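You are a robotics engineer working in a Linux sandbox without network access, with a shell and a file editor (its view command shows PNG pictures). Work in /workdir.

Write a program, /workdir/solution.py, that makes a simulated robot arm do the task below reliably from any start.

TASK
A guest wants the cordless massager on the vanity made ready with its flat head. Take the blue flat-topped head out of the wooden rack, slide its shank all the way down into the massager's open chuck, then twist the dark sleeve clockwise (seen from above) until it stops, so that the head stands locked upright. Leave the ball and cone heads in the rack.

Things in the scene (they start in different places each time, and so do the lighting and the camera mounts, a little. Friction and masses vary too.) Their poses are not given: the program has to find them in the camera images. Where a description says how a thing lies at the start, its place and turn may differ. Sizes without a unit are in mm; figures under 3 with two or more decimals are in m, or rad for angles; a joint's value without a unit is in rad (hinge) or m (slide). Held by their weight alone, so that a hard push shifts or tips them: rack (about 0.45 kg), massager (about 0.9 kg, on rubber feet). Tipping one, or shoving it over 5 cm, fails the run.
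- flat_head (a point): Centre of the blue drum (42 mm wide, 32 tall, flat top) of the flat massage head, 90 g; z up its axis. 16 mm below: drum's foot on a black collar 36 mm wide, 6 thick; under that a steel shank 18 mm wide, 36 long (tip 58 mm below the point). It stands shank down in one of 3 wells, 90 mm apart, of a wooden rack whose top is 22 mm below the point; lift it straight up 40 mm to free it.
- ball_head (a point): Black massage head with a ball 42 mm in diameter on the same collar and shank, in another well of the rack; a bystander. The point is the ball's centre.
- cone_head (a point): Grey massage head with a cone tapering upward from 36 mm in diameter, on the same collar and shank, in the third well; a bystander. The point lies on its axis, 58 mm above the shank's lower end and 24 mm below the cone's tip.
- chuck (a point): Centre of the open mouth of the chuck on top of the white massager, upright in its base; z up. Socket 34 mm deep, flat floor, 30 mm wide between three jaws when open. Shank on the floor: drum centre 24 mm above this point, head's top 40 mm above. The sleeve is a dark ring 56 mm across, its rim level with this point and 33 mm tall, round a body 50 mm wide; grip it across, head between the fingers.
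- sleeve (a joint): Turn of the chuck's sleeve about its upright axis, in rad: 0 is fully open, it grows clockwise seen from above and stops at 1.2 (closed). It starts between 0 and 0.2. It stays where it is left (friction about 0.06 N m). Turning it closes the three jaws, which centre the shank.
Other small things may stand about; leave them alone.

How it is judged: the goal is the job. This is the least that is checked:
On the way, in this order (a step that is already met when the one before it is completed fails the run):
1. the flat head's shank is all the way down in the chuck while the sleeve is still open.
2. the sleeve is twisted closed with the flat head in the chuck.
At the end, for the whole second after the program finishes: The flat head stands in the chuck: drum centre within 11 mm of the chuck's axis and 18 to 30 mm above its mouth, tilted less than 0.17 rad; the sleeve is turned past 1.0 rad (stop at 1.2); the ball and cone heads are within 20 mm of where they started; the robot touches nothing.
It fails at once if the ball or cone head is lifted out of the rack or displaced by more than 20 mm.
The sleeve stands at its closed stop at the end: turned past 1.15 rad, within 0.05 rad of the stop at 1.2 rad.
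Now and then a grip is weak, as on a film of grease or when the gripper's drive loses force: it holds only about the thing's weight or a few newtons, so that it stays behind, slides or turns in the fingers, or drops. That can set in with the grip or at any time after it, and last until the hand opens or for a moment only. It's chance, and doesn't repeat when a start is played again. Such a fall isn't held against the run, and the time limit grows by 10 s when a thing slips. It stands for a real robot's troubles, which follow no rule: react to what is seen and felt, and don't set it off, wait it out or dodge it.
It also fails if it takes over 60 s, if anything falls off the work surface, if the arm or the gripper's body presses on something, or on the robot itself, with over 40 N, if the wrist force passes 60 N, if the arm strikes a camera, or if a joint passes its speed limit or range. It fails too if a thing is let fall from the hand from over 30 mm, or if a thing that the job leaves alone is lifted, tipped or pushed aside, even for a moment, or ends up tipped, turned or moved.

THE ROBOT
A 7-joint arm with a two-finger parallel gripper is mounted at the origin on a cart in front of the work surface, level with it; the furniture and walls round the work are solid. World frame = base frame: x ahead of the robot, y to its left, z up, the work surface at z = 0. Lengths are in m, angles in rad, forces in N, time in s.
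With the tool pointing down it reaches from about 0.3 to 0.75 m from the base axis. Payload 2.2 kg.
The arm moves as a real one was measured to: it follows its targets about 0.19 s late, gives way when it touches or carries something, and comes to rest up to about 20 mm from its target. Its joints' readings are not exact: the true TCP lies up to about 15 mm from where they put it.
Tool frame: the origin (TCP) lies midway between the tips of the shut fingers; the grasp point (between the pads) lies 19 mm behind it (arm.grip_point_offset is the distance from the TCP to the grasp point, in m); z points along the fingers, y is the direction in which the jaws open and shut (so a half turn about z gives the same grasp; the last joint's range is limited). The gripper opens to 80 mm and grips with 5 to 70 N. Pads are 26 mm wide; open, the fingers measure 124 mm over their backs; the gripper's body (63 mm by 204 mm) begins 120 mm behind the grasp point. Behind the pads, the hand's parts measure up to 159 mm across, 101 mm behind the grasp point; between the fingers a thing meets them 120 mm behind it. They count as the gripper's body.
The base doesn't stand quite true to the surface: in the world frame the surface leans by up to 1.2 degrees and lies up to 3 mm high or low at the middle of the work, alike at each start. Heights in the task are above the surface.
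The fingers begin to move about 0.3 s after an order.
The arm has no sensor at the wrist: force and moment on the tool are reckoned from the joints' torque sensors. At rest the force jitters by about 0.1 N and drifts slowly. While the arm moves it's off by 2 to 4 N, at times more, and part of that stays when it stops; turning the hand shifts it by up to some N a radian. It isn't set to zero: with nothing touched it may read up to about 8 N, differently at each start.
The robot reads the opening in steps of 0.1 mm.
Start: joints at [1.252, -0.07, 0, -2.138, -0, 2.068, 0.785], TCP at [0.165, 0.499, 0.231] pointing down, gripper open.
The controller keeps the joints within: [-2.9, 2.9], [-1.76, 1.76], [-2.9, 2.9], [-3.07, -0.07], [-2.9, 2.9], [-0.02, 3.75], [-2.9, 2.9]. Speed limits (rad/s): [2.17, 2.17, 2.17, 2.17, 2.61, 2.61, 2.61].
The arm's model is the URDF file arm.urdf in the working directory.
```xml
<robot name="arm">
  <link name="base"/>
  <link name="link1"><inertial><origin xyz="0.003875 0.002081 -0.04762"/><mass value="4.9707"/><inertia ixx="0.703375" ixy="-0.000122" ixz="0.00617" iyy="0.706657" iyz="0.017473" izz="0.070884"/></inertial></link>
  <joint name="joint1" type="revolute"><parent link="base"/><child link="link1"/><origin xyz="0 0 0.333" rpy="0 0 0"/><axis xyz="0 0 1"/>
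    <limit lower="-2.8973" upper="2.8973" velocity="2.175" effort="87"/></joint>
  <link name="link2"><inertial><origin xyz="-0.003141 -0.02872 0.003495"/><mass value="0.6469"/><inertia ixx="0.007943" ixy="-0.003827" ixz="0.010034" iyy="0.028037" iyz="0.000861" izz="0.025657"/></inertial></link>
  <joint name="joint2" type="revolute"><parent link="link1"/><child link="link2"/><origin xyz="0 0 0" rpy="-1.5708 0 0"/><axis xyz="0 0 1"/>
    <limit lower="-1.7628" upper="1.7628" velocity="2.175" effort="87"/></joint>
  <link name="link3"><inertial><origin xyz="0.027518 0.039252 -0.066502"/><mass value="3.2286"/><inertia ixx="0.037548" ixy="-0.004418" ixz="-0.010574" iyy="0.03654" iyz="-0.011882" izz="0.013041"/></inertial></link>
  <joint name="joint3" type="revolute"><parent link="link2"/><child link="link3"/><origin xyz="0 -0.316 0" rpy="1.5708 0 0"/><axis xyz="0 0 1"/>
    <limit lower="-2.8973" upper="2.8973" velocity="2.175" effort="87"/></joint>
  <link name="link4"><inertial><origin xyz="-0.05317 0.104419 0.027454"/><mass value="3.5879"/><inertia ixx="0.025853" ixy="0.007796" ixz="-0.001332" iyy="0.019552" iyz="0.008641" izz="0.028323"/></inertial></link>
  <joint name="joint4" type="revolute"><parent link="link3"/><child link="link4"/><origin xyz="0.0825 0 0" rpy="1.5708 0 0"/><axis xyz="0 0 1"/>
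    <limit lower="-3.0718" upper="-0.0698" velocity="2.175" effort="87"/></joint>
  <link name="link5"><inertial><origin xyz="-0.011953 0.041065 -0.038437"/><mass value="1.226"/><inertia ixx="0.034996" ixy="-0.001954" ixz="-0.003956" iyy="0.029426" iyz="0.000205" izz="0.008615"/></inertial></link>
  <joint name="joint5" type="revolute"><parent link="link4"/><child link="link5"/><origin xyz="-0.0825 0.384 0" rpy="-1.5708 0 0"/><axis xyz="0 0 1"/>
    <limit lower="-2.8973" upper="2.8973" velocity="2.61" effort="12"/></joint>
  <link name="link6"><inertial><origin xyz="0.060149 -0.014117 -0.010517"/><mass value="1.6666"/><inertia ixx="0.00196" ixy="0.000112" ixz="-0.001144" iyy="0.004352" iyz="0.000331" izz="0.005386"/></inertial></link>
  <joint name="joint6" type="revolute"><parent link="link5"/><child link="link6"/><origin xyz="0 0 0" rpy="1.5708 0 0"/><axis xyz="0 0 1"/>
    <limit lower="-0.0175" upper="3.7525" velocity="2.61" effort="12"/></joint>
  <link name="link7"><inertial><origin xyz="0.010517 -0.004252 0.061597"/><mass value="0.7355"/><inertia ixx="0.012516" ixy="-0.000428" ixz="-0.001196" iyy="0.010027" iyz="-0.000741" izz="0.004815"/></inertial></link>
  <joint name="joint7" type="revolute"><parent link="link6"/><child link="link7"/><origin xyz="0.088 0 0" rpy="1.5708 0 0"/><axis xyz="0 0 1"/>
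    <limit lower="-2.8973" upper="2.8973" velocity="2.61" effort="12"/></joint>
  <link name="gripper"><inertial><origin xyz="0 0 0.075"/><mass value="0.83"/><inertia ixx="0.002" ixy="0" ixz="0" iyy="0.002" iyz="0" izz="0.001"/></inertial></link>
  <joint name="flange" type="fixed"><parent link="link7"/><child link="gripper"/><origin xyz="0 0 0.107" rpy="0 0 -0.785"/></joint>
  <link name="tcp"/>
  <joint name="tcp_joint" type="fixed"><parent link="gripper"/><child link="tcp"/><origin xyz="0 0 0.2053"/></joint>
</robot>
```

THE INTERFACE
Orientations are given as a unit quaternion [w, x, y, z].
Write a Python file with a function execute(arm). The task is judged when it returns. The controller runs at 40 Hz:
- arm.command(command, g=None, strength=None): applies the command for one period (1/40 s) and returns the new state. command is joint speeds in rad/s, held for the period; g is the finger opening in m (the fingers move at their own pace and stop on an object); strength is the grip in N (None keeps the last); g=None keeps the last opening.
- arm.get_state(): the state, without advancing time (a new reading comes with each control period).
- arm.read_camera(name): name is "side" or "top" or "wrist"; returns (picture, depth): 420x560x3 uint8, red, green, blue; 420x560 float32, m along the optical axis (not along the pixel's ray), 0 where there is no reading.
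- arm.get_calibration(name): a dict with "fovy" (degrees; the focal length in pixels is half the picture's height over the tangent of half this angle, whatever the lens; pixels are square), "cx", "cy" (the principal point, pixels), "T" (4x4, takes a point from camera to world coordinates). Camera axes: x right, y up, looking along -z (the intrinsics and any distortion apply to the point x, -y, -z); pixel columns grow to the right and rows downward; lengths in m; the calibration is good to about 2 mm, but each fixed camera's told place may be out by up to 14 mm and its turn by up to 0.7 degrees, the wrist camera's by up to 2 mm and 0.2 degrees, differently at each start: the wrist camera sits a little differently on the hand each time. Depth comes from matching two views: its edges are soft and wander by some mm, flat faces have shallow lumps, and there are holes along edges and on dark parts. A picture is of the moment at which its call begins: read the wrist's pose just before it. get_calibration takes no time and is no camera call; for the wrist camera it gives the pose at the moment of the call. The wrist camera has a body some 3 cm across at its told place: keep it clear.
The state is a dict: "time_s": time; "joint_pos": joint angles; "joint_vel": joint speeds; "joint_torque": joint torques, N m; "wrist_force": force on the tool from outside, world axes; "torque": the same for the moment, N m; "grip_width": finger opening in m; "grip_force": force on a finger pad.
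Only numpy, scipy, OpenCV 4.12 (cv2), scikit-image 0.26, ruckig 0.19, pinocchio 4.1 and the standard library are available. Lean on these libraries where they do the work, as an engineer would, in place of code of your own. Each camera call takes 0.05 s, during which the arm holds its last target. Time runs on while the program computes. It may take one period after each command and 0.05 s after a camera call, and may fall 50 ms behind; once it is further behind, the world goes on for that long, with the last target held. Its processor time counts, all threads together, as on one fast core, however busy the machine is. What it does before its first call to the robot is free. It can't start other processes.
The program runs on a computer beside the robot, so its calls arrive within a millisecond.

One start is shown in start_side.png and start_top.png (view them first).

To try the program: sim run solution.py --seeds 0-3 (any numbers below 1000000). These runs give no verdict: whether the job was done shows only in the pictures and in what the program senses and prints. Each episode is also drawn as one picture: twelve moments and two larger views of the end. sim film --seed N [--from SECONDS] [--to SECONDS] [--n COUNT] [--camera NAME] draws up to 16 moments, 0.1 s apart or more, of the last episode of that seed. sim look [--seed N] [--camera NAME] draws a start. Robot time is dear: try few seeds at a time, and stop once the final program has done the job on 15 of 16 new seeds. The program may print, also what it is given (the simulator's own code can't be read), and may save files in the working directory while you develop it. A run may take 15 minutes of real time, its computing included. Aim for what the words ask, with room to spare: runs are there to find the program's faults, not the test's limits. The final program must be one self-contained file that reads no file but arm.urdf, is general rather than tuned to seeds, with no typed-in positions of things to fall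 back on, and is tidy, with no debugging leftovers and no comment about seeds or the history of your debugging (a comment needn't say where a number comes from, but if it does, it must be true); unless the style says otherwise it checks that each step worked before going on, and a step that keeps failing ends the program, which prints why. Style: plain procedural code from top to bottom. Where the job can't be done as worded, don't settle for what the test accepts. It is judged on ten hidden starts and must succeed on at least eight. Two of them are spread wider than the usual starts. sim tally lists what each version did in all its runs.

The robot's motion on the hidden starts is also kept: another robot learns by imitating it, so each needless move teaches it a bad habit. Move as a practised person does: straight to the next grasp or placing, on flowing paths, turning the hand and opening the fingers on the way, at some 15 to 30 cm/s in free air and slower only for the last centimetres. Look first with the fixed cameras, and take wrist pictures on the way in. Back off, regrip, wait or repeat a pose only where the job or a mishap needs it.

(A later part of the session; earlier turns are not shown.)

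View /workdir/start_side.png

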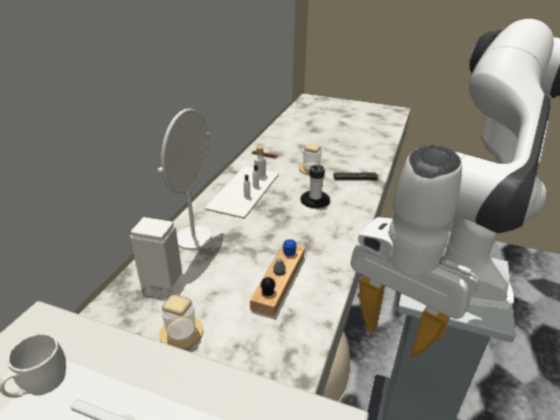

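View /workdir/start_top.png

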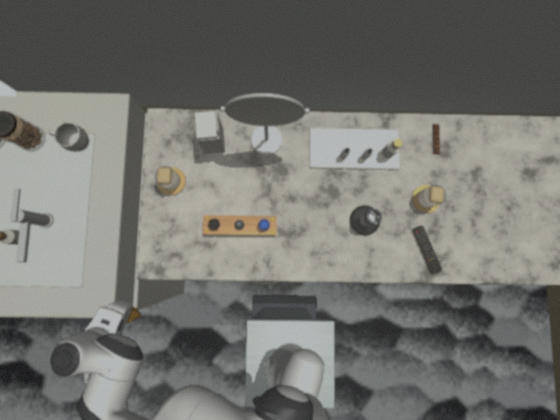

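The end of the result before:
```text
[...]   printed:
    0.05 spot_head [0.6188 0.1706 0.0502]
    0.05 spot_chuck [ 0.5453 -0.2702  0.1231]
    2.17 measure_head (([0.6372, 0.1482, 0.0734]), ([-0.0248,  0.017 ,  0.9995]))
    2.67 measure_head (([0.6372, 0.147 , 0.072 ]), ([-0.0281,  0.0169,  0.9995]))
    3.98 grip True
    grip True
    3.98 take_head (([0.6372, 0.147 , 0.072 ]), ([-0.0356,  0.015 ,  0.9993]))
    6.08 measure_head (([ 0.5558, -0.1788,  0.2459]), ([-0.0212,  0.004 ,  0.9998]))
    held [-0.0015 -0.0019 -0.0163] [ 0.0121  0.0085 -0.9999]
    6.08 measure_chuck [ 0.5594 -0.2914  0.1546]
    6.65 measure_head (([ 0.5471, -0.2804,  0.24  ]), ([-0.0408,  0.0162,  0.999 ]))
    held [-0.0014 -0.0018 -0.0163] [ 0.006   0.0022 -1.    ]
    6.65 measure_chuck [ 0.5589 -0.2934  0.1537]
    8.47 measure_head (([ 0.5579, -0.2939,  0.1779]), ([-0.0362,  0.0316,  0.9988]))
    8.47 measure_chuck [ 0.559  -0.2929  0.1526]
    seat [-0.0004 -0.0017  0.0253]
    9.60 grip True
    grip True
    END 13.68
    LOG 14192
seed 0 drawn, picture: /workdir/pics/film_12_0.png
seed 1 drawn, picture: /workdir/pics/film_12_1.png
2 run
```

```bash
cd /workdir; python3 dev/show.py 00679 1.5 14 3; python3 dev/show.py 14192 7 13 3
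```

View /workdir/pics/film_12_0.png

```text
 1.50 -177.4  150.6   36.7   15.0   -5.4  425.7 |    1.7    8.6   -4.2 |    3.7    2.5   -3.3 | -0.22 -0.76 v7 -0.06 w 66.0 F 0.0
 1.57 -163.4  136.0   32.7   13.7   -7.1  390.1 |    3.2    9.3   -3.0 |    2.6    1.5   -3.0 | -0.16 -0.68 v7 -0.05 w 66.0 F 0.0
 1.65 -148.9  121.7   28.3   11.2   -7.1  353.8 |    4.1    9.7   -1.5 |    5.1    1.7   -4.4 | -0.28 -0.83 v7 -0.03 w 66.0 F 0.0
 1.73 -133.7  108.2   24.2    8.4   -6.2  316.8 |    4.3    9.3   -0.2 |    3.4    1.4   -4.3 | -0.19 -0.77 v7 -0.00 w 66.0 F 0.0
 1.80 -117.7   95.4   20.3    5.7   -4.7  279.7 |    3.8    8.2    0.8 |    4.4    0.6   -4.2 | -0.23 -0.70 v7 -0.00 w 66.0 F 0.0
 1.88 -101.4   82.9   16.8    3.6   -2.7  243.4 |    2.9    6.7    1.6 |    4.4    1.3   -4.4 | -0.23 -0.62 v7 -0.00 w 66.0 F 0.0
 1.95  -84.7   70.5   13.5    1.8   -1.1  208.0 |    1.7    5.3    2.0 |    5.0    1.7   -4.3 | -0.25 -0.41 v7 0.00 w 66.0 F 0.0
 2.02  -67.6   57.7   10.4    0.6   -0.6  173.3 |    0.1    4.1    2.3 |    4.5    1.9   -5.0 | -0.24 -0.23 v7 -0.00 w 66.0 F 0.0
 2.15  -43.4   39.4   59.0    2.1   19.5  124.4 |   -3.5    3.5    2.6 |    5.3    0.1   -5.0 | -0.21 -0.20 v7 -0.00 w 66.0 F 0.0
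 2.23  -29.8   28.4   56.0    1.5   18.9   98.1 |   -6.4    4.5    3.5 |    3.8    0.3   -4.4 | -0.16 0.28 v7 -0.00 w 66.0 F 0.0
 2.30  -18.1   18.9   53.0    1.2   17.3   73.7 |   -6.7    3.6    3.5 |    3.5    0.9   -3.4 | -0.15 0.36 v7 0.07 w 66.0 F 0.0
 2.38   -7.6   10.7   48.7    2.3   10.5   48.7 |   -7.2    2.5    2.1 |    4.6   -0.9   -3.6 | -0.18 0.31 v7 0.10 w 66.0 F 0.0
 2.45   -0.6    4.7   41.4    2.9    5.6   29.5 |   -7.2    2.1    0.7 |    5.2   -1.0   -2.5 | -0.22 0.30 v7 0.08 w 66.0 F 0.0
 2.52    2.6    1.9   31.3    2.4    5.6   18.1 |   -6.6    1.5    0.5 |    5.5   -2.1   -3.0 | -0.26 0.29 v7 0.09 w 66.0 F 0.0
 2.65    4.7    4.8   56.4    0.4    7.3    8.2 |   -7.3   -0.8    8.8 |    6.5   -1.2   -3.4 | -0.30 0.21 v7 0.10 w 66.0 F 0.0
 2.73    4.8    5.4   46.3   -1.1    9.5    4.7 |   -6.0   -2.6    5.3 |    5.5   -1.3   -4.6 | -0.25 0.30 v7 0.07 w 66.0 F 0.0
 2.80    4.6    5.7   39.4   -2.1   11.0    2.4 |   -5.5   -3.3    7.5 |    5.6   -1.1   -4.1 | -0.26 0.29 v7 0.04 w 66.0 F 0.0
 2.88    4.2    5.5   35.2   -2.2    9.7    1.0 |   -5.3   -4.1    7.2 |    5.7   -1.4   -3.4 | -0.26 0.27 v7 0.02 w 66.0 F 0.0
 2.95    3.4    5.3   32.3   -1.7    6.5    0.1 |   -4.5   -4.4    4.8 |    6.2   -1.2   -2.6 | -0.30 0.23 v7 0.02 w 66.0 F 0.0
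 3.02    2.3    5.0   29.3   -0.9    2.9   -0.2 |   -3.3   -4.4    2.1 |    6.4   -1.1   -3.2 | -0.30 0.26 v7 0.01 w 66.0 F 0.0
 3.10    1.0    4.6   25.8   -0.3   -0.2   -0.2 |   -1.8   -4.2   -0.2 |    7.0   -0.7   -3.1 | -0.33 0.16 v7 0.00 w 66.0 F 0.0
 3.17   -0.5    4.1   21.4    0.2   -2.4    0.1 |   -0.1   -3.8   -1.8 |    6.7   -1.2   -3.1 | -0.32 0.18 v7 0.00 w 66.0 F 0.0
 3.25   -1.8    3.3   16.1    0.3   -3.6    0.0 |    1.4   -3.1   -2.4 |    6.5   -1.3   -2.3 | -0.32 0.17 v7 -0.00 w 66.0 F 0.0
 3.33   -2.7    2.2   10.1    0.1   -3.9   -0.6 |    2.5   -2.0   -2.2 |    5.8   -1.1   -2.7 | -0.28 0.17 v7 -0.00 w 66.0 F 0.0
 3.40   -3.3    0.9    4.2   -0.6   -2.6   -1.7 |    3.2   -0.8   -0.6 |    5.0   -1.2   -2.9 | -0.25 0.20 v7 0.00 w 66.0 F 0.0
 3.48   -3.4   -0.3   -0.1   -1.3   -0.6   -3.2 |    3.4    0.3    1.8 |    4.7   -0.7   -2.8 | -0.21 0.15 v7 0.00 w 66.0 F 0.0
 3.55   -3.5   -1.2   -2.5   -1.7    0.7   -4.6 |    3.5    1.2    3.4 |    4.3   -0.2   -2.9 | -0.20 0.13 v7 -0.00 w 66.0 F 0.0
 3.62   -3.4   -1.7   -3.2   -1.8    1.1   -5.5 |    3.4    1.7    3.7 |    4.4   -0.5   -3.1 | -0.20 0.06 v7 -0.00 w 62.0 F 0.0
 3.70   -3.2   -1.9   -3.1   -1.7    0.6   -5.9 |    3.2    1.9    3.4 |    4.2   -0.4   -3.0 | -0.20 0.08 v7 0.00 w 55.1 F 0.0
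 3.77   -3.0   -1.8   -2.9   -1.6    0.1   -5.9 |    3.0    1.8    3.1 |    4.1   -0.5   -3.2 | -0.20 0.01 v7 -0.00 w 47.8 F 0.0
 3.85   -2.3   -1.7   -2.5   -1.3   -1.1   -5.9 |    2.3    1.7    2.5 |    4.1   -0.9   -4.0 | -0.17 -0.05 v7 0.01 w 40.4 F 8.8
 3.92   -1.7   -1.5   -2.0   -1.0   -2.1   -5.9 |    1.7    1.5    2.1 |    4.0   -0.7   -4.3 | -0.19 0.01 v7 0.00 w 39.2 F 40.0
 4.00    4.9   -3.8 -187.4   -0.9   -2.7   -5.9 |    1.4    1.4    1.8 |    3.8   -0.5   -4.3 | -0.18 -0.03 v7 0.00 w 39.2 F 40.0
 4.08    5.1   -3.7 -187.2   -0.8   -3.0   -5.9 |    1.2    1.4    1.7 |    3.6   -0.4   -4.4 | -0.18 -0.03 v7 -0.00 w 39.2 F 40.0
 4.15    5.7   -3.6 -186.7   -0.5   -4.2   -5.9 |    0.5    1.2    2.6 |    2.5    0.4   -4.7 | -0.19 -0.08 v7 -0.00 w 39.2 F 40.0
 4.22    7.2   -3.1 -185.3    0.2   -6.9   -5.7 |   -1.1    0.8    5.7 |    3.2   -0.5   -6.0 | -0.21 -0.24 v7 0.00 w 39.2 F 40.0
 4.30    8.9   -2.7 -180.8    0.2   -7.8   -5.9 |   -3.1    0.6   10.0 |    3.9   -0.6   -8.1 | -0.24 -0.29 v7 0.00 w 39.2 F 40.0
 4.38   10.2   -2.5 -170.5   -0.8   -5.2   -6.4 |   -4.7    0.6   13.2 |    3.3   -1.0   -8.9 | -0.21 -0.33 v7 -0.00 w 39.2 F 40.0
 4.45   11.1   -2.5 -153.3   -2.2   -2.0   -7.1 |   -6.1    0.7   13.3 |    4.4   -1.4   -8.6 | -0.26 -0.41 v7 -0.00 w 39.2 F 40.0
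 4.53   75.1  355.3 -130.5   -2.2   -4.1  644.4 |   -8.3    0.6    9.5 |    5.5   -1.8   -5.5 | -0.25 -0.47 v7 -0.00 w 39.2 F 40.0
 4.60   75.9  355.7 -104.0   -1.5   -8.4  643.8 |   -9.7    0.5    3.1 |    5.5   -0.9   -5.3 | -0.24 -0.51 v7 0.00 w 39.2 F 40.0
 4.67   74.8  355.2  -77.2   -1.2  -11.8  642.7 |   -9.4   -0.1   -3.3 |    5.1   -0.2   -5.4 | -0.22 -0.37 v7 0.00 w 39.2 F 40.0
 4.75   71.7  353.1  -51.6   -1.4  -13.1  639.6 |   -7.7   -2.2   -8.2 |    5.6   -0.0   -5.2 | -0.24 -0.28 v7 -0.00 w 39.2 F 40.0
 4.83   67.4  346.7  -28.7   -2.1  -13.0  629.9 |   -5.6   -4.3  -11.9 |    5.4    1.2   -4.5 | -0.23 -0.24 v7 -0.00 w 39.2 F 40.0
 4.90   63.0  333.7  -10.0   -3.2  -12.7  608.8 |   -4.1   -4.4  -14.8 |    4.4    1.5   -4.5 | -0.21 -0.27 v7 -0.00 w 39.2 F 40.0
 4.97   59.5  314.1    3.6   -5.0  -10.8  575.7 |   -3.9   -1.9  -17.0 |    4.3    0.9   -4.3 | -0.19 -0.36 v7 -0.00 w 39.2 F 40.0
 5.05   56.9  290.1   11.1   -6.9   -9.4  534.0 |   -4.9    3.1  -17.6 |    6.0   -0.2   -2.5 | -0.28 -0.63 v7 -0.00 w 39.2 F 40.0
 5.12   53.6  264.4   12.3   -8.8   -6.0  488.8 |   -5.2    8.9  -15.6 |    5.9   -1.3   -3.3 | -0.27 -0.73 v7 -0.00 w 39.2 F 40.0
 5.20   48.3  239.1    9.3  -10.8    2.8  443.6 |   -3.5   14.0  -11.2 |    4.9   -2.3   -3.4 | -0.25 -0.80 v7 -0.00 w 39.2 F 40.0
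 5.28   42.0  215.4    5.0  -11.9   14.1  400.4 |   -0.8   17.2   -6.1 |    5.6   -2.3   -4.4 | -0.28 -0.84 v7 -0.00 w 39.2 F 40.0
 5.35   35.5  193.7    1.1  -12.2   24.1  360.1 |    2.2   18.4   -1.8 |    5.7   -1.4   -5.0 | -0.26 -0.87 v7 -0.01 w 39.2 F 40.0
 5.42   29.0  173.7   -1.5  -10.4   31.5  322.8 |    5.0   17.7    1.1 |    5.8   -2.6   -4.7 | -0.29 -0.87 v7 -0.05 w 39.2 F 40.0
 5.50   23.2  154.8   -2.9   -6.7   35.2  287.4 |    7.3   16.0    2.6 |    5.9   -2.2   -5.5 | -0.30 -0.89 v7 -0.08 w 39.2 F 40.0
 5.58   18.5  135.9   -3.1   -2.8   34.3  252.9 |    8.4   14.3    2.9 |    6.0   -2.1   -5.2 | -0.30 -0.88 v7 -0.09 w 39.2 F 40.0
 5.65   14.6  116.8   -2.4    0.5   30.8  218.6 |    8.7   12.7    2.2 |    5.0   -2.4   -5.1 | -0.28 -0.86 v7 -0.09 w 39.2 F 40.0
 5.72   11.2   97.4   -1.4    2.9   26.1  183.9 |    8.5   11.4    1.2 |    7.2   -3.4   -4.3 | -0.38 -0.96 v7 -0.08 w 39.2 F 40.0
 5.85    3.7   71.4   23.3   16.1   13.5  135.6 |   11.1   22.9    0.3 |    6.2   -1.8   -5.0 | -0.30 -0.84 v7 -0.04 w 39.2 F 40.0
 5.92   -0.5   54.3   23.7   16.2    9.1  105.1 |    9.8    9.2   -0.0 |    6.0   -4.8   -4.8 | -0.36 -0.90 v7 -0.06 w 39.2 F 40.0
 6.00   -4.1   40.7   24.1   15.7    4.8   78.3 |   10.6    7.5   -0.7 |    6.1   -3.0   -4.9 | -0.34 -0.80 v7 0.00 w 39.2 F 40.0
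 6.08   -6.6   28.2   24.2   13.3   -0.8   54.2 |   10.6    4.7   -2.8 |    5.3   -2.6   -4.7 | -0.30 -0.64 v7 -0.00 w 39.2 F 40.0
 6.15   -7.6   17.2   22.3   10.0   -6.6   34.3 |    9.8    2.7   -5.6 |    5.4   -3.2   -4.0 | -0.32 -0.58 v7 -0.00 w 39.2 F 40.0
 6.22   -7.1    8.9   17.6    7.6  -10.2   20.5 |    8.1    1.6   -6.9 |    5.6   -5.2   -4.0 | -0.39 -0.54 v7 -0.00 w 39.2 F 40.0
 6.30   -5.5    4.4   10.7    7.1  -10.1   14.2 |    6.1    0.6   -5.4 |    5.4   -4.5   -4.5 | -0.36 -0.33 v7 -0.00 w 39.2 F 40.0
 6.42   -4.4    6.7   61.7   11.4   -6.3   17.5 |    3.4   -1.9    1.2 |    5.8   -4.2   -4.2 | -0.36 -0.20 v7 -0.00 w 39.2 F 40.0
 6.50   -3.7    6.9   58.1   12.5   -3.6   18.5 |    2.6   -3.0    3.9 |    5.6   -4.1   -3.7 | -0.35 -0.11 v7 0.00 w 39.2 F 40.0
 6.58   -2.7    6.8   55.9   12.4   -3.7   19.1 |    1.5   -3.5    3.3 |    5.2   -3.7   -3.2 | -0.33 0.06 v7 -0.00 w 39.2 F 40.0
 6.65   -0.8    6.0   52.7   11.2   -6.1   19.2 |   -0.3   -3.4    0.1 |    5.2   -3.9   -2.6 | -0.33 0.19 v7 -0.00 w 39.2 F 40.0
 6.72    1.0    5.1   47.2   10.3   -7.9   18.3 |   -2.1   -3.3   -1.8 |    5.6   -3.3   -3.3 | -0.32 0.24 v7 0.03 w 39.2 F 40.0
 6.80    2.2    4.6   40.2   10.4   -7.1   15.5 |   -3.2   -3.3   -1.2 |    4.4   -3.5   -3.9 | -0.28 0.24 v7 0.04 w 39.2 F 40.0
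 6.88    2.8    4.3   33.4   11.2   -5.0   11.8 |   -3.7   -3.3    0.9 |    4.6   -3.0   -4.4 | -0.27 0.26 v7 0.05 w 39.2 F 40.0
 6.95    3.2    4.1   27.6   11.9   -3.2    7.7 |   -4.0   -3.3    2.6 |    4.6   -3.6   -3.5 | -0.29 0.27 v7 0.06 w 39.2 F 40.0
 7.03    3.3    3.9   22.7   11.8   -2.0    3.8 |   -4.0   -3.2    3.5 |    4.7   -4.0   -4.5 | -0.31 0.20 v7 0.06 w 39.2 F 40.0
 7.10    3.1    3.5   18.7   10.1   -1.0    0.9 |   -3.7   -2.9    3.6 |    4.4   -3.4   -3.9 | -0.28 0.25 v7 0.06 w 39.2 F 40.0
 7.17    2.7    3.0   15.4    7.4   -0.3   -1.0 |   -3.2   -2.5    3.2 |    4.8   -3.3   -3.5 | -0.28 0.22 v7 0.05 w 39.2 F 40.0
 7.25    2.1    2.5   12.5    4.6    0.0   -2.1 |   -2.5   -2.1    2.3 |    5.4   -3.4   -4.2 | -0.30 0.19 v7 0.04 w 39.2 F 40.0
 7.33    1.5    2.0    9.7    2.0   -0.1   -2.6 |   -1.7   -1.7    1.3 |    5.5   -3.9   -4.1 | -0.33 0.18 v7 0.02 w 39.2 F 40.0
 7.40    0.8    1.5    6.8    0.1   -0.3   -2.7 |   -0.9   -1.3    0.5 |    5.6   -4.1   -3.8 | -0.34 0.18 v7 0.00 w 39.2 F 40.0
 7.47    0.1    1.0    3.8   -1.1   -0.5   -2.7 |   -0.2   -0.9   -0.1 |    6.2   -4.5   -4.5 | -0.37 0.17 v7 -0.00 w 39.2 F 40.0
 7.55    0.3    0.5    2.5   -2.2   -2.1   -2.8 |   -0.4   -0.5   -0.9 |    6.2   -4.0   -3.0 | -0.35 0.20 v7 0.00 w 39.2 F 40.0
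 7.62    0.6    0.4    2.5   -2.6   -2.8   -2.8 |   -0.6   -0.3   -1.6 |    6.3   -3.6   -2.7 | -0.34 0.19 v7 0.00 w 39.2 F 40.0
 7.70    0.6    0.4    2.5   -2.6   -2.8   -2.8 |   -0.6   -0.3   -2.0 |    6.2   -3.6   -3.1 | -0.35 0.14 v7 0.00 w 39.2 F 40.0
 7.78    0.6    0.4    2.5   -2.6   -2.8   -2.8 |   -0.6   -0.4   -2.2 |    6.2   -3.5   -3.1 | -0.35 0.20 v7 0.00 w 39.2 F 40.0
 7.85    0.6    0.4    2.5   -2.6   -2.8   -2.8 |   -0.6   -0.4   -2.3 |    6.4   -3.6   -3.6 | -0.35 0.17 v7 0.00 w 41.5 F 1.5
 7.92    0.5    0.3    2.5   -2.7   -2.8   -2.8 |   -0.5   -0.3   -2.4 |    6.4   -3.7   -3.6 | -0.35 0.20 v7 0.00 w 47.7 F 0.0
 8.00    0.5    0.3    2.5   -2.7   -2.8   -2.9 |   -0.5   -0.3   -2.4 |    6.3   -3.7   -3.5 | -0.35 0.16 v7 -0.00 w 54.9 F 0.0
 8.07    0.5    0.3    2.5   -2.7   -2.8   -2.9 |   -0.5   -0.3   -2.5 |    6.4   -3.6   -3.5 | -0.35 0.15 v7 -0.00 w 62.4 F 0.0
 8.20   -3.5    1.3   37.4   -2.7   -2.8   -2.9 |   -0.5   -0.3   -2.5 |    6.4   -3.7   -3.4 | -0.35 0.17 v7 -0.00 w 74.7 F 0.0
 8.28   -3.5    1.3   37.4   -2.7   -2.8   -2.9 |   -0.5   -0.3   -2.5 |    6.4   -3.7   -3.4 | -0.35 0.19 v7 0.00 w 77.3 F 0.0
 8.35   -3.5    1.3   37.3   -2.7   -2.8   -2.9 |   -0.4   -0.3   -2.7 |    6.4   -3.8   -3.1 | -0.36 0.15 v7 -0.00 w 77.8 F 0.0
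 8.43   -3.3    1.2   36.2   -3.1   -3.7   -2.9 |   -0.4   -0.2   -3.7 |    6.1   -3.8   -2.4 | -0.35 0.15 v7 0.00 w 78.0 F 0.0
 8.50   -2.9    1.0   32.4   -3.7   -5.2   -2.9 |   -0.2   -0.2   -4.9 |    6.6   -3.7   -2.0 | -0.35 0.12 v7 -0.00 w 78.0 F 0.0
 8.57   -2.6    0.8   25.5   -3.8   -5.5   -2.8 |    0.2   -0.2   -4.4 |    6.0   -3.9   -2.2 | -0.34 0.15 v7 -0.00 w 78.0 F 0.0
 8.65   -2.3    0.7   16.5   -3.1   -4.0   -2.6 |    0.7   -0.3   -2.3 |    5.5   -4.4   -2.3 | -0.34 0.10 v7 -0.00 w 78.0 F 0.0
 8.72   -1.9    0.6    6.9   -1.9   -1.1   -2.3 |    1.1   -0.4    0.9 |    5.5   -4.4   -2.8 | -0.34 0.10 v7 -0.00 w 78.0 F 0.0
 8.80   -1.7    0.5   -1.4   -0.2    2.9   -2.0 |    1.3   -0.4    4.9 |    6.0   -4.3   -3.7 | -0.34 0.05 v7 0.00 w 78.0 F 0.0
 8.88   -1.7    0.5   -6.8    1.2    6.2   -2.0 |    1.6   -0.4    8.5 |    5.7   -3.9   -3.7 | -0.32 0.09 v7 -0.00 w 78.0 F 0.0
 8.95   -1.9    0.5   -8.9    1.9    7.7   -2.0 |    1.8   -0.5    9.8 |    5.3   -4.3   -3.3 | -0.32 0.07 v7 0.00 w 78.0 F 0.0
 9.03   -1.6    0.4   -8.8    1.5    7.0   -2.0 |    1.5   -0.3    9.3 |    5.1   -4.5   -3.0 | -0.32 0.05 v7 -0.00 w 73.9 F 0.0
 9.10   -1.0    0.1   -8.4    0.9    5.5   -2.0 |    1.0   -0.1    8.7 |    4.7   -4.4   -3.1 | -0.32 0.04 v7 0.00 w 67.2 F 0.0
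 9.18   -0.4   -0.2   -7.9    0.3    4.2   -2.0 |    0.4    0.2    8.1 |    4.8   -4.2   -3.2 | -0.30 0.04 v7 -0.00 w 59.9 F 0.0
 9.25    0.2   -0.0   -7.6    0.0    3.3   -1.4 |   -0.2    0.0    7.6 |    5.0   -3.1   -5.9 | -0.29 -0.03 v7 0.00 w 53.8 F 40.0
 9.32    0.2    0.0   -7.6    0.1    3.3 1298.7 |   -0.2   -0.0    7.6 |    4.9   -3.1   -6.6 | -0.34 0.05 v7 -0.00 w 53.8 F 40.0
 9.40    0.2    0.0   -7.6    0.1    3.3 1298.7 |   -0.2   -0.0    7.6 |    5.0   -3.4   -6.4 | -0.33 0.02 v7 0.00 w 53.8 F 40.0
 9.47    0.2    0.0   -7.6    0.1    3.4 1297.8 |   -0.2   -0.0    7.6 |    5.2   -3.4   -6.7 | -0.27 0.35 v7 0.06 w 53.8 F 40.0
 9.55    0.2   -0.1   -7.6    0.0    3.3 1282.1 |   -0.2    0.1    7.6 |    5.7   -4.7   -7.6 | -0.23 0.42 v7 0.37 w 53.8 F 40.0
 9.62    0.2   -0.1   -7.6    0.0    3.3 1241.3 |   -0.2    0.1    7.6 |    5.8   -5.2   -7.9 | -0.24 0.40 v7 0.70 w 53.8 F 40.0
 9.70    0.1   -0.2   -7.6    0.0    3.3 1178.7 |   -0.1    0.2    7.6 |    5.7   -6.8   -8.4 | -0.30 0.28 v7 0.95 w 53.8 F 40.0
 9.78    0.1   -0.3   -7.6    0.0    3.3 1102.0 |   -0.1    0.3    7.6 |    5.1   -7.4   -8.3 | -0.32 0.17 v7 1.07 w 53.8 F 40.0
 9.85    0.1   -0.4   -7.6   -0.0    3.3 1019.7 |   -0.1    0.4    7.6 |    5.4   -7.0   -7.5 | -0.34 0.15 v7 1.11 w 53.8 F 40.0
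 9.93    0.0   -0.4   -7.6   -0.0    3.3  935.4 |   -0.0    0.4    7.6 |    4.3   -7.6   -6.3 | -0.34 0.19 v7 1.13 w 53.8 F 40.0
10.00   -0.0   -0.5   -7.6   -0.1    3.3  850.1 |    0.0    0.5    7.6 |    2.8   -8.4   -6.9 | -0.36 0.13 v7 1.14 w 53.8 F 40.0
10.07   -0.0   -0.5   -7.6   -0.1    3.3  764.4 |    0.0    0.5    7.6 |    2.2   -7.0   -6.9 | -0.30 0.18 v7 1.14 w 53.8 F 40.0
10.15   -0.1   -0.6   -7.6   -0.1    3.3  678.5 |    0.1    0.6    7.6 |    2.5   -6.3   -5.9 | -0.29 0.16 v7 1.14 w 53.8 F 40.0
10.22   -0.1   -0.6   -7.6   -0.1    3.3  596.2 |    0.1    0.6    7.6 |    2.1   -7.7   -7.3 | -0.36 0.12 v7 1.04 w 53.8 F 40.0
10.30   -0.1   -0.6   -7.6   -0.1    3.3  525.9 |    0.1    0.6    7.6 |    2.3   -7.9   -6.9 | -0.36 0.02 v7 0.82 w 53.8 F 40.0
10.38   -0.1   -0.7   -7.6   -0.1    3.3  474.4 |    0.1    0.7    7.6 |    1.4   -7.7   -6.4 | -0.36 0.05 v7 0.56 w 53.8 F 40.0
< truncated lines 117-119 >
... -6.1 | -0.31 0.25 v7 0.27 w 53.8 F 40.0
10.68   -0.1   -0.7   -7.6   -0.1    3.3  374.2 |    0.1    0.7    7.6 |    0.6   -7.3   -6.0 | -0.31 0.25 v7 0.26 w 53.8 F 40.0
10.75   -0.1   -0.7   -7.6   -0.1    3.4  354.8 |    0.1    0.7    7.6 |    0.2   -7.1   -5.6 | -0.31 0.26 v7 0.26 w 53.8 F 40.0
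10.82   -0.1   -0.7   -7.6   -0.1    3.3  335.7 |    0.1    0.7    7.6 |   -0.1   -7.2   -4.9 | -0.31 0.25 v7 0.25 w 53.8 F 40.0
10.90   -0.1   -0.7   -7.6   -0.1    3.3  316.8 |    0.1    0.7    7.6 |   -0.2   -6.8   -4.9 | -0.30 0.27 v7 0.25 w 53.8 F 40.0
10.97   -0.1   -0.7   -7.6   -0.1    3.3  298.0 |    0.1    0.7    7.6 |    0.8   -6.6   -6.5 | -0.28 0.25 v7 0.25 w 53.8 F 40.0
11.05   -0.1   -0.7   -7.6   -0.1    3.3  279.2 |    0.1    0.7    7.6 |    0.6   -6.8   -6.5 | -0.30 0.28 v7 0.25 w 53.8 F 40.0
11.12   -0.1   -0.7   -7.6   -0.1    3.4  260.4 |    0.1    0.7    7.6 |   -0.1   -7.1   -6.6 | -0.31 0.28 v7 0.25 w 53.8 F 40.0
11.20   -0.1   -0.7   -7.6   -0.1    3.3  241.7 |    0.1    0.7    7.6 |   -0.5   -7.1   -6.8 | -0.31 0.29 v7 0.25 w 53.8 F 40.0
11.28   -0.1   -0.7   -7.6   -0.1    3.3  222.9 |    0.1    0.7    7.6 |   -1.3   -7.4   -6.8 | -0.33 0.23 v7 0.25 w 53.8 F 40.0
11.35   -0.1   -0.7   -7.6   -0.1    3.3  204.2 |    0.1    0.7    7.6 |   -1.7   -7.1   -6.8 | -0.32 0.26 v7 0.25 w 53.8 F 40.0
11.43   -0.1   -0.7   -7.6   -0.1    3.4  185.4 |    0.1    0.7    7.6 |   -1.6   -7.3   -6.6 | -0.31 0.21 v7 0.25 w 53.8 F 40.0
11.50   -0.1   -0.7   -7.6   -0.1    3.3  166.7 |    0.1    0.7    7.6 |   -1.9   -7.2   -6.5 | -0.32 0.27 v7 0.25 w 53.8 F 40.0
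11.57   -0.1   -0.7   -7.6   -0.1    3.3  147.9 |    0.1    0.7    7.6 |   -1.7   -7.0   -6.3 | -0.30 0.25 v7 0.25 w 53.8 F 40.0
11.65   -0.1   -0.7   -7.6   -0.1    3.3  129.2 |    0.1    0.7    7.6 |   -2.1   -6.9   -5.7 | -0.31 0.24 v7 0.25 w 53.8 F 40.0
11.72   -0.1   -0.7   -7.6   -0.1    3.3  110.5 |    0.1    0.7    7.6 |   -1.8   -7.0   -5.5 | -0.29 0.27 v7 0.25 w 53.8 F 40.0
11.80   -0.1   -0.7   -7.6   -0.1    3.3   91.7 |    0.1    0.7    7.6 |   -0.0   -6.8   -7.6 | -0.29 0.30 v7 0.25 w 53.8 F 40.0
11.88   -0.1   -0.7   -7.6   -0.1    3.3   73.2 |    0.1    0.7    7.6 |    1.1   -7.2   -9.1 | -0.28 0.28 v7 0.24 w 53.8 F 40.0
11.95   -0.1   -0.7   -7.6   -0.1    3.4   54.6 |    0.1    0.7    7.6 |    1.6   -7.1   -9.0 | -0.26 0.27 v7 0.25 w 53.8 F 40.0
12.03   -0.1   -0.7   -7.6   -0.1    3.3   36.1 |    0.1    0.7    7.6 |    1.2   -7.7   -9.4 | -0.30 0.22 v7 0.24 w 53.8 F 40.0
12.10   -0.1   -0.7   -7.6   -0.1    3.3   20.9 |    0.1    0.7    7.6 |    1.1   -7.6   -9.2 | -0.28 0.19 v7 0.15 w 53.8 F 40.0
12.18   -0.1   -0.7   -7.6   -0.1    3.3   14.2 |    0.1    0.7    7.6 |    1.2   -7.5   -9.4 | -0.28 0.22 v7 0.04 w 53.8 F 40.0
12.25   -0.1   -0.7   -7.6   -0.1    3.3   12.1 |    0.1    0.7    7.6 |    1.2   -7.3   -9.3 | -0.27 0.31 v7 0.02 w 53.8 F 40.0
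12.32   -0.1   -0.7   -7.6   -0.1    3.3   11.1 |    0.1    0.7    7.6 |    1.1   -7.2   -9.3 | -0.27 0.28 v7 0.01 w 53.8 F 40.0
12.40   -0.1   -0.7   -7.6   -0.1    3.3   10.6 |    0.1    0.7    7.6 |    1.1   -7.2   -9.2 | -0.27 0.30 v7 0.00 w 53.8 F 40.0
12.47   -0.1   -0.7   -7.6   -0.1    3.3   10.1 |    0.1    0.7    7.6 |    0.3   -7.0   -5.6 | -0.33 0.28 v7 0.02 w 56.1 F 1.8
12.55    0.1   -0.9   -7.3   -0.4    2.8    8.6 |   -0.1    0.9    7.3 |    0.6   -7.9   -4.2 | -0.34 0.21 v7 0.02 w 62.3 F 0.0
12.62    3.4   -3.7 -106.7   -0.8    1.7    7.7 |   -0.6    1.1    6.8 |    0.5   -7.8   -4.4 | -0.34 0.27 v7 0.01 w 69.4 F 0.0
12.70    3.7   -3.9 -106.3   -1.2    1.0    7.3 |   -0.9    1.2    6.3 |    0.5   -7.7   -4.4 | -0.34 0.23 v7 0.00 w 75.8 F 0.0
12.78    4.0   -4.0 -105.8   -1.6    0.1    6.7 |   -1.2    1.4    6.2 |    0.6   -7.4   -4.8 | -0.32 0.26 v7 0.01 w 77.6 F 0.0
12.85    4.8   -4.4 -104.1   -2.9   -2.8    5.6 |   -2.1    1.8    6.6 |    0.5   -7.6   -5.3 | -0.35 0.26 v7 0.01 w 77.9 F 0.0
12.93    6.6   -5.2  -99.4   -5.6   -9.0    4.4 |   -4.0    2.7    7.8 |    0.8   -8.5   -6.0 | -0.38 0.23 v7 0.01 w 78.0 F 0.0
13.00    7.3   -5.5  -90.0   -6.5  -10.9    3.2 |   -5.0    3.4    8.8 |    1.3   -8.4   -6.0 | -0.38 0.25 v7 0.01 w 78.0 F 0.0
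13.07    7.1   -5.6  -75.0   -6.2   -9.8    2.1 |   -5.1    3.7    8.0 |    1.6   -8.1   -5.3 | -0.35 0.25 v7 0.00 w 78.0 F 0.0
13.15    6.3   -5.4  -55.3   -5.9   -8.7    1.1 |   -4.6    4.0    4.6 |    1.2   -8.2   -5.2 | -0.36 0.26 v7 0.00 w 78.0 F 0.0
13.22    4.9   -5.0  -33.5   -6.3   -9.0    0.2 |   -3.7    3.9   -1.0 |    0.7   -9.1   -4.2 | -0.42 0.17 v7 -0.00 w 78.0 F 0.0
13.30    3.0   -4.3  -13.2   -7.2  -10.8   -0.6 |   -2.1    3.6   -7.4 |   -0.1   -9.9   -3.5 | -0.48 0.14 v7 0.00 w 78.0 F 0.0
 7.00    1.7    6.4   46.4   15.8   -5.1    7.9 |   -2.8   -4.0    1.6 |   -3.3   -0.1   -0.2 | -0.20 -0.34 v7 0.00 w 39.1 F 24.3
 7.08    1.2    6.1   40.5   17.0    1.8    9.0 |   -2.2   -4.4    0.6 |   -3.9   -1.1   -1.2 | -0.30 -0.32 v7 0.00 w 39.1 F 24.3
 7.15    1.3    5.2   34.8   16.0    6.6   10.7 |   -2.2   -3.9    1.0 |   -4.6   -1.1   -1.2 | -0.32 -0.25 v7 0.00 w 39.1 F 24.3
 7.22    2.0    3.9   30.2   13.5    8.7   12.5 |   -2.8   -2.8    1.4 |   -5.0   -1.4   -1.3 | -0.37 -0.18 v7 0.00 w 39.1 F 24.3
 7.30    3.1    2.4   26.5   10.2    8.6   14.1 |   -3.8   -1.5    1.0 |   -5.3   -1.2   -1.3 | -0.37 -0.04 v7 -0.00 w 39.1 F 24.3
 7.38    4.1    1.0   23.2    6.7    6.7   15.1 |   -4.7   -0.2    0.4 |   -5.1   -1.6   -0.3 | -0.40 -0.02 v7 0.00 w 39.1 F 24.3
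 7.45    4.4   -0.3   19.9    3.8    4.3   15.2 |   -4.9    0.9   -0.0 |   -5.9   -1.1   -0.8 | -0.41 0.04 v7 0.00 w 39.1 F 24.3
 7.53    4.0   -1.2   16.3    1.6    2.1   14.7 |   -4.4    1.6   -0.3 |   -6.1   -1.1   -0.3 | -0.42 0.10 v7 0.00 w 39.1 F 24.3
 7.60    3.1   -1.7   12.5    0.3    0.4   13.3 |   -3.4    2.0   -0.3 |   -5.5   -1.0   -0.7 | -0.37 0.16 v7 0.02 w 39.1 F 24.3
 7.67    1.9   -1.8    8.6   -0.6   -0.7   10.7 |   -2.1    2.0   -0.1 |   -4.8   -1.3   -0.7 | -0.35 0.20 v7 0.04 w 39.1 F 24.3
 7.75    0.7   -1.6    4.6   -1.0   -1.1    7.9 |   -0.8    1.7    0.2 |   -4.4   -1.5   -0.3 | -0.33 0.21 v7 0.03 w 39.1 F 24.3
 7.83   -0.2   -1.2    1.4   -1.1   -0.8    6.4 |    0.2    1.3    0.7 |   -5.0   -0.9    2.0 | -0.34 0.20 v7 0.02 w 39.1 F 24.3
 7.90   -0.2   -1.3    1.0   -1.6   -1.6    5.6 |    0.1    1.3    0.0 |   -4.7   -1.2    1.0 | -0.33 0.21 v7 0.01 w 39.1 F 24.3
 7.97   -0.1   -1.3    1.0   -1.6   -1.7    5.2 |    0.1    1.3   -0.5 |   -4.7   -1.2    1.1 | -0.33 0.17 v7 0.00 w 39.1 F 24.3
 8.05   -0.1   -1.3    1.0   -1.6   -1.7    5.1 |    0.1    1.3   -0.7 |   -4.7   -1.2    1.0 | -0.34 0.20 v7 -0.00 w 39.1 F 24.3
 8.12   -0.1   -1.3    1.0   -1.7   -1.8    5.0 |    0.1    1.3   -0.9 |   -4.5   -1.3    0.9 | -0.33 0.23 v7 0.00 w 40.0 F 11.4
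 8.20    0.0   -1.4    1.1   -1.9   -2.3    4.9 |   -0.0    1.4   -1.0 |   -4.5   -1.2    1.0 | -0.34 0.25 v7 0.00 w 45.4 F 0.0
 8.28    0.2   -1.5    1.1   -2.2   -2.8    4.9 |   -0.2    1.5   -1.1 |   -4.8   -1.2    0.9 | -0.34 0.22 v7 0.00 w 52.4 F 0.0
 8.35    0.3   -1.5    1.2   -2.3   -3.1    4.9 |   -0.3    1.5   -1.1 |   -4.7   -1.3    0.8 | -0.35 0.19 v7 0.00 w 59.7 F 0.0
 8.43    0.3   -1.5    1.2   -2.4   -3.2    4.9 |   -0.3    1.5   -1.2 |   -4.8   -1.3    0.9 | -0.35 0.18 v7 -0.00 w 67.3 F 0.0
 8.55    0.7   -1.6   36.0   -2.4   -3.2    4.9 |   -0.3    1.5   -1.2 |   -4.7   -1.2    0.9 | -0.35 0.18 v7 -0.00 w 76.8 F 0.0
 8.62    0.7   -1.6   36.0   -2.4   -3.2    4.7 |   -0.3    1.5   -1.3 |   -4.7   -1.3    0.9 | -0.35 0.22 v7 0.01 w 77.7 F 0.0
 8.70    0.7   -1.6   35.6   -2.6   -3.6    4.0 |   -0.3    1.5   -2.2 |   -4.7   -1.4    1.5 | -0.36 0.16 v7 0.01 w 77.9 F 0.0
 8.78    0.5   -1.5   33.3   -3.1   -4.7    2.8 |   -0.2    1.4   -4.0 |   -4.7   -0.8    1.8 | -0.32 0.19 v7 0.02 w 78.0 F 0.0
 8.85   -0.0   -1.2   27.9   -3.3   -5.2    1.5 |    0.3    1.1   -4.8 |   -5.1   -0.9    2.3 | -0.35 0.18 v7 0.02 w 78.0 F 0.0
 8.93   -0.7   -0.8   19.9   -2.7   -4.2    0.3 |    0.9    0.7   -3.5 |   -5.4   -1.1    1.6 | -0.38 0.14 v7 0.02 w 78.0 F 0.0
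 9.00   -1.4   -0.4   10.4   -1.6   -1.9   -0.6 |    1.5    0.4   -0.9 |   -5.5   -0.6    0.1 | -0.35 0.22 v7 0.02 w 78.0 F 0.0
 9.07   -1.9   -0.1    1.6    0.0    1.3   -1.2 |    2.0    0.1    2.8 |   -4.9   -1.5   -0.9 | -0.35 0.17 v7 0.01 w 78.0 F 0.0
 9.15   -2.1   -0.0   -4.5    1.6    4.4   -1.5 |    2.2    0.0    6.6 |   -4.7   -2.2   -0.2 | -0.41 0.15 v7 0.00 w 78.0 F 0.0
 9.22   -2.1   -0.0   -7.3    2.2    5.8   -1.5 |    2.1    0.0    8.4 |   -4.7   -1.6    0.1 | -0.38 0.17 v7 0.00 w 78.0 F 0.0
 9.30   -2.0   -0.1   -7.5    2.0    5.4   -1.5 |    2.0    0.1    8.1 |   -4.9   -1.3    1.0 | -0.37 0.20 v7 -0.00 w 75.8 F 0.0
 9.38   -1.5   -0.3   -7.3    1.3    4.0   -1.5 |    1.5    0.3    7.6 |   -5.1   -1.4    0.7 | -0.38 0.15 v7 0.00 w 69.5 F 0.0
 9.45   -1.1   -0.5   -7.1    0.7    2.8   -1.5 |    1.1    0.5    7.3 |   -5.1   -1.4    0.3 | -0.38 0.10 v7 0.00 w 62.3 F 0.0
 9.53   -0.3    0.3   -6.8    0.8    1.7   -0.3 |    0.3   -0.3    6.9 |   -5.1   -0.2   -1.5 | -0.42 0.17 v7 0.02 w 54.9 F 5.4
 9.60   -0.1    0.5   -6.7   -0.0    2.1    0.4 |    0.1   -0.5    6.8 |   -4.7   -0.8   -2.9 | -0.36 0.16 v7 -0.00 w 52.3 F 40.0
 9.68   -0.1    0.5   -6.7   -0.0    2.1 1300.4 |    0.1   -0.5    6.8 |   -4.7   -1.0   -3.2 | -0.39 0.13 v7 -0.00 w 52.3 F 40.0
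 9.75   -0.1    0.5   -6.7   -0.0    2.1 1299.8 |    0.1   -0.5    6.8 |   -4.8   -1.1   -3.0 | -0.32 0.22 v7 0.04 w 52.3 F 40.0
 9.82   -0.1    0.5   -6.8   -0.0    2.1 1288.5 |    0.1   -0.5    6.8 |   -5.1   -1.1   -3.1 | -0.31 0.35 v7 0.30 w 52.3 F 40.0
 9.90   -0.1    0.5   -6.7   -0.0    2.1 1254.0 |    0.1   -0.5    6.8 |   -5.8   -0.9   -3.7 | -0.33 0.26 v7 0.62 w 52.3 F 40.0
 9.97   -0.1    0.5   -6.7   -0.0    2.1 1197.0 |    0.1   -0.5    6.7 |   -6.2   -1.5   -4.3 | -0.39 0.19 v7 0.89 w 52.3 F 40.0
10.05   -0.1    0.5   -6.7   -0.0    2.1 1123.6 |    0.1   -0.5    6.7 |   -5.5   -1.4   -3.6 | -0.34 0.16 v7 1.05 w 52.3 F 40.0
10.12   -0.1    0.5   -6.7   -0.1    2.2 1042.3 |    0.1   -0.5    6.7 |   -5.9   -1.3   -3.3 | -0.37 0.13 v7 1.11 w 52.3 F 40.0
10.20   -0.1    0.5   -6.7   -0.3    2.2  958.5 |    0.1   -0.5    6.7 |   -4.9   -0.6   -3.6 | -0.27 0.26 v7 1.13 w 52.3 F 40.0
10.28   -0.2    0.4   -6.7   -0.4    2.3  873.5 |    0.2   -0.4    6.7 |   -5.8   -0.9   -3.9 | -0.34 0.15 v7 1.14 w 52.3 F 40.0
10.35   -0.2    0.4   -6.7   -0.5    2.4  787.8 |    0.2   -0.4    6.7 |   -6.3   -0.3   -3.4 | -0.35 0.14 v7 1.15 w 52.3 F 40.0
10.43   -0.2    0.4   -6.7   -0.6    2.4  701.9 |    0.2   -0.4    6.7 |   -6.4    0.5   -2.9 | -0.35 0.14 v7 1.15 w 52.3 F 40.0
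10.50   -0.2    0.3   -6.7   -0.7    2.5  617.7 |    0.2   -0.3    6.7 |   -5.7    2.0   -2.4 | -0.27 0.18 v7 1.08 w 52.3 F 40.0
10.57   -0.2    0.3   -6.7   -0.8    2.5  542.5 |    0.2   -0.3    6.7 |   -6.4    2.2   -3.1 | -0.34 0.04 v7 0.90 w 52.3 F 40.0
10.65   -0.2    0.3   -6.7   -0.9    2.6  484.4 |    0.2   -0.3    6.7 |   -6.3    2.3   -3.1 | -0.33 0.05 v7 0.64 w 52.3 F 40.0
10.72   -0.2    0.3   -6.7   -0.9    2.6  445.1 |    0.2   -0.3    6.7 |   -6.1    1.8   -3.2 | -0.32 0.14 v7 0.42 w 52.3 F 40.0
10.80   -0.2    0.3   -6.7   -0.9    2.6  418.2 |    0.2   -0.3    6.7 |   -6.1    1.8   -2.7 | -0.30 0.16 v7 0.31 w 52.3 F 40.0
10.88   -0.2    0.3   -6.7   -0.9    2.6  396.2 |    0.2   -0.3    6.7 |   -5.7    2.3   -2.7 | -0.27 0.25 v7 0.28 w 52.3 F 40.0
10.95   -0.2    0.3   -6.7   -0.9    2.6  375.9 |    0.2   -0.3    6.7 |   -6.0    2.3   -2.9 | -0.30 0.24 v7 0.27 w 52.3 F 40.0
11.03   -0.2    0.3   -6.7   -0.9    2.6  356.3 |    0.2   -0.3    6.7 |   -5.7    2.7   -2.9 | -0.27 0.26 v7 0.26 w 52.3 F 40.0
11.10   -0.2    0.3   -6.7   -0.9    2.6  337.2 |    0.2   -0.3    6.7 |   -5.9    2.9   -3.1 | -0.29 0.26 v7 0.25 w 52.3 F 40.0
11.18   -0.2    0.3   -6.7   -0.9    2.6  318.2 |    0.2   -0.3    6.7 |   -5.2    2.9   -3.3 | -0.28 0.22 v7 0.25 w 52.3 F 40.0
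11.25   -0.2    0.3   -6.7   -0.9    2.6  299.3 |    0.2   -0.3    6.7 |   -5.6    2.5   -3.5 | -0.31 0.25 v7 0.25 w 52.3 F 40.0
11.32   -0.2    0.3   -6.7   -0.9    2.6  280.6 |    0.2   -0.3    6.7 |   -5.6    2.5   -3.3 | -0.30 0.23 v7 0.25 w 52.3 F 40.0
11.40   -0.2    0.3   -6.7   -0.9    2.6  261.8 |    0.2   -0.3    6.7 |   -5.4    2.6   -3.1 | -0.28 0.25 v7 0.25 w 52.3 F 40.0
11.47   -0.2    0.3   -6.7   -0.9    2.6  243.1 |    0.2   -0.3    6.7 |   -5.2    2.2   -3.0 | -0.25 0.26 v7 0.25 w 52.3 F 40.0
11.55   -0.2    0.3   -6.7   -0.9    2.6  224.3 |    0.2   -0.3    6.7 |   -5.3    2.6   -2.9 | -0.26 0.25 v7 0.25 w 52.3 F 40.0
11.62   -0.2    0.3   -6.7   -0.9    2.6  205.6 |    0.2   -0.3    6.7 |   -5.4    2.5   -3.2 | -0.27 0.29 v7 0.25 w 52.3 F 40.0
11.70   -0.2    0.3   -6.7   -0.9    2.6  187.0 |    0.2   -0.3    6.7 |   -4.3    2.8   -4.2 | -0.26 0.27 v7 0.25 w 52.3 F 40.0
11.78   -0.2    0.3   -6.7   -0.9    2.6  168.7 |    0.2   -0.3    6.7 |   -4.0    2.1   -5.2 | -0.28 0.23 v7 0.25 w 52.3 F 40.0
11.85   -0.2    0.3   -6.7   -0.9    2.6  150.1 |    0.2   -0.3    6.7 |   -4.1    1.7   -4.7 | -0.27 0.28 v7 0.25 w 52.3 F 40.0
11.93   -0.2    0.3   -6.7   -0.9    2.5  131.5 |    0.2   -0.3    6.7 |   -3.8    1.8   -5.0 | -0.25 0.26 v7 0.25 w 52.3 F 40.0
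12.00   -0.2    0.3   -6.7   -0.9    2.6  112.8 |    0.2   -0.3    6.7 |   -3.8    1.7   -4.9 | -0.24 0.27 v7 0.25 w 52.3 F 40.0
12.07   -0.2    0.3   -6.7   -0.9    2.6   94.1 |    0.2   -0.3    6.7 |   -3.6    1.7   -4.5 | -0.24 0.34 v7 0.25 w 52.3 F 40.0
12.15   -0.2    0.3   -6.7   -0.9    2.5   75.3 |    0.2   -0.3    6.7 |   -3.6    1.7   -4.5 | -0.23 0.26 v7 0.25 w 52.3 F 40.0
12.22   -0.2    0.3   -6.7   -0.9    2.6   56.6 |    0.2   -0.3    6.7 |   -3.9    2.3   -4.4 | -0.28 0.24 v7 0.25 w 52.3 F 40.0
12.30   -0.2    0.3   -6.7   -0.9    2.6   37.9 |    0.2   -0.3    6.7 |   -3.8    2.3   -3.9 | -0.27 0.24 v7 0.25 w 52.3 F 40.0
12.38   -0.2    0.3   -6.7   -0.9    2.5   20.8 |    0.2   -0.3    6.7 |   -4.1    2.1   -4.2 | -0.29 0.19 v7 0.19 w 52.3 F 40.0
12.45   -0.2    0.3   -6.7   -0.9    2.6   11.3 |    0.2   -0.3    6.7 |   -4.1    2.2   -3.8 | -0.29 0.21 v7 0.07 w 52.3 F 40.0
12.53   -0.2    0.3   -6.7   -0.9    2.5    8.2 |    0.2   -0.3    6.7 |   -4.1    2.3   -3.6 | -0.29 0.23 v7 0.02 w 52.3 F 40.0
12.60   -0.2    0.3   -6.7   -0.9    2.6    6.9 |    0.2   -0.3    6.7 |   -4.1    2.3   -3.5 | -0.30 0.25 v7 0.01 w 52.3 F 40.0
12.68   -0.2    0.3   -6.7   -0.9    2.6    6.3 |    0.2   -0.3    6.7 |   -4.1    2.5   -3.5 | -0.30 0.24 v7 0.00 w 52.3 F 40.0
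12.75   -0.2    0.3   -6.7   -0.9    2.5    6.0 |    0.2   -0.3    6.7 |   -4.2    2.4   -3.3 | -0.31 0.26 v7 0.00 w 53.2 F 20.3
12.82   -0.1    0.3   -6.6   -1.0    2.4    5.0 |    0.1   -0.3    6.6 |   -4.4    2.3   -0.3 | -0.39 0.12 v7 0.02 w 58.5 F 0.0
12.90    0.3    0.1   -6.0   -1.5    1.3    3.5 |   -0.3   -0.1    6.0 |   -3.9    2.5   -0.5 | -0.39 0.15 v7 0.01 w 65.5 F 0.0
12.97    3.2   -3.2 -105.4   -2.0    0.4    2.7 |   -0.7    0.1    5.5 |   -3.9    2.5   -0.5 | -0.40 0.12 v7 0.01 w 73.0 F 0.0
```

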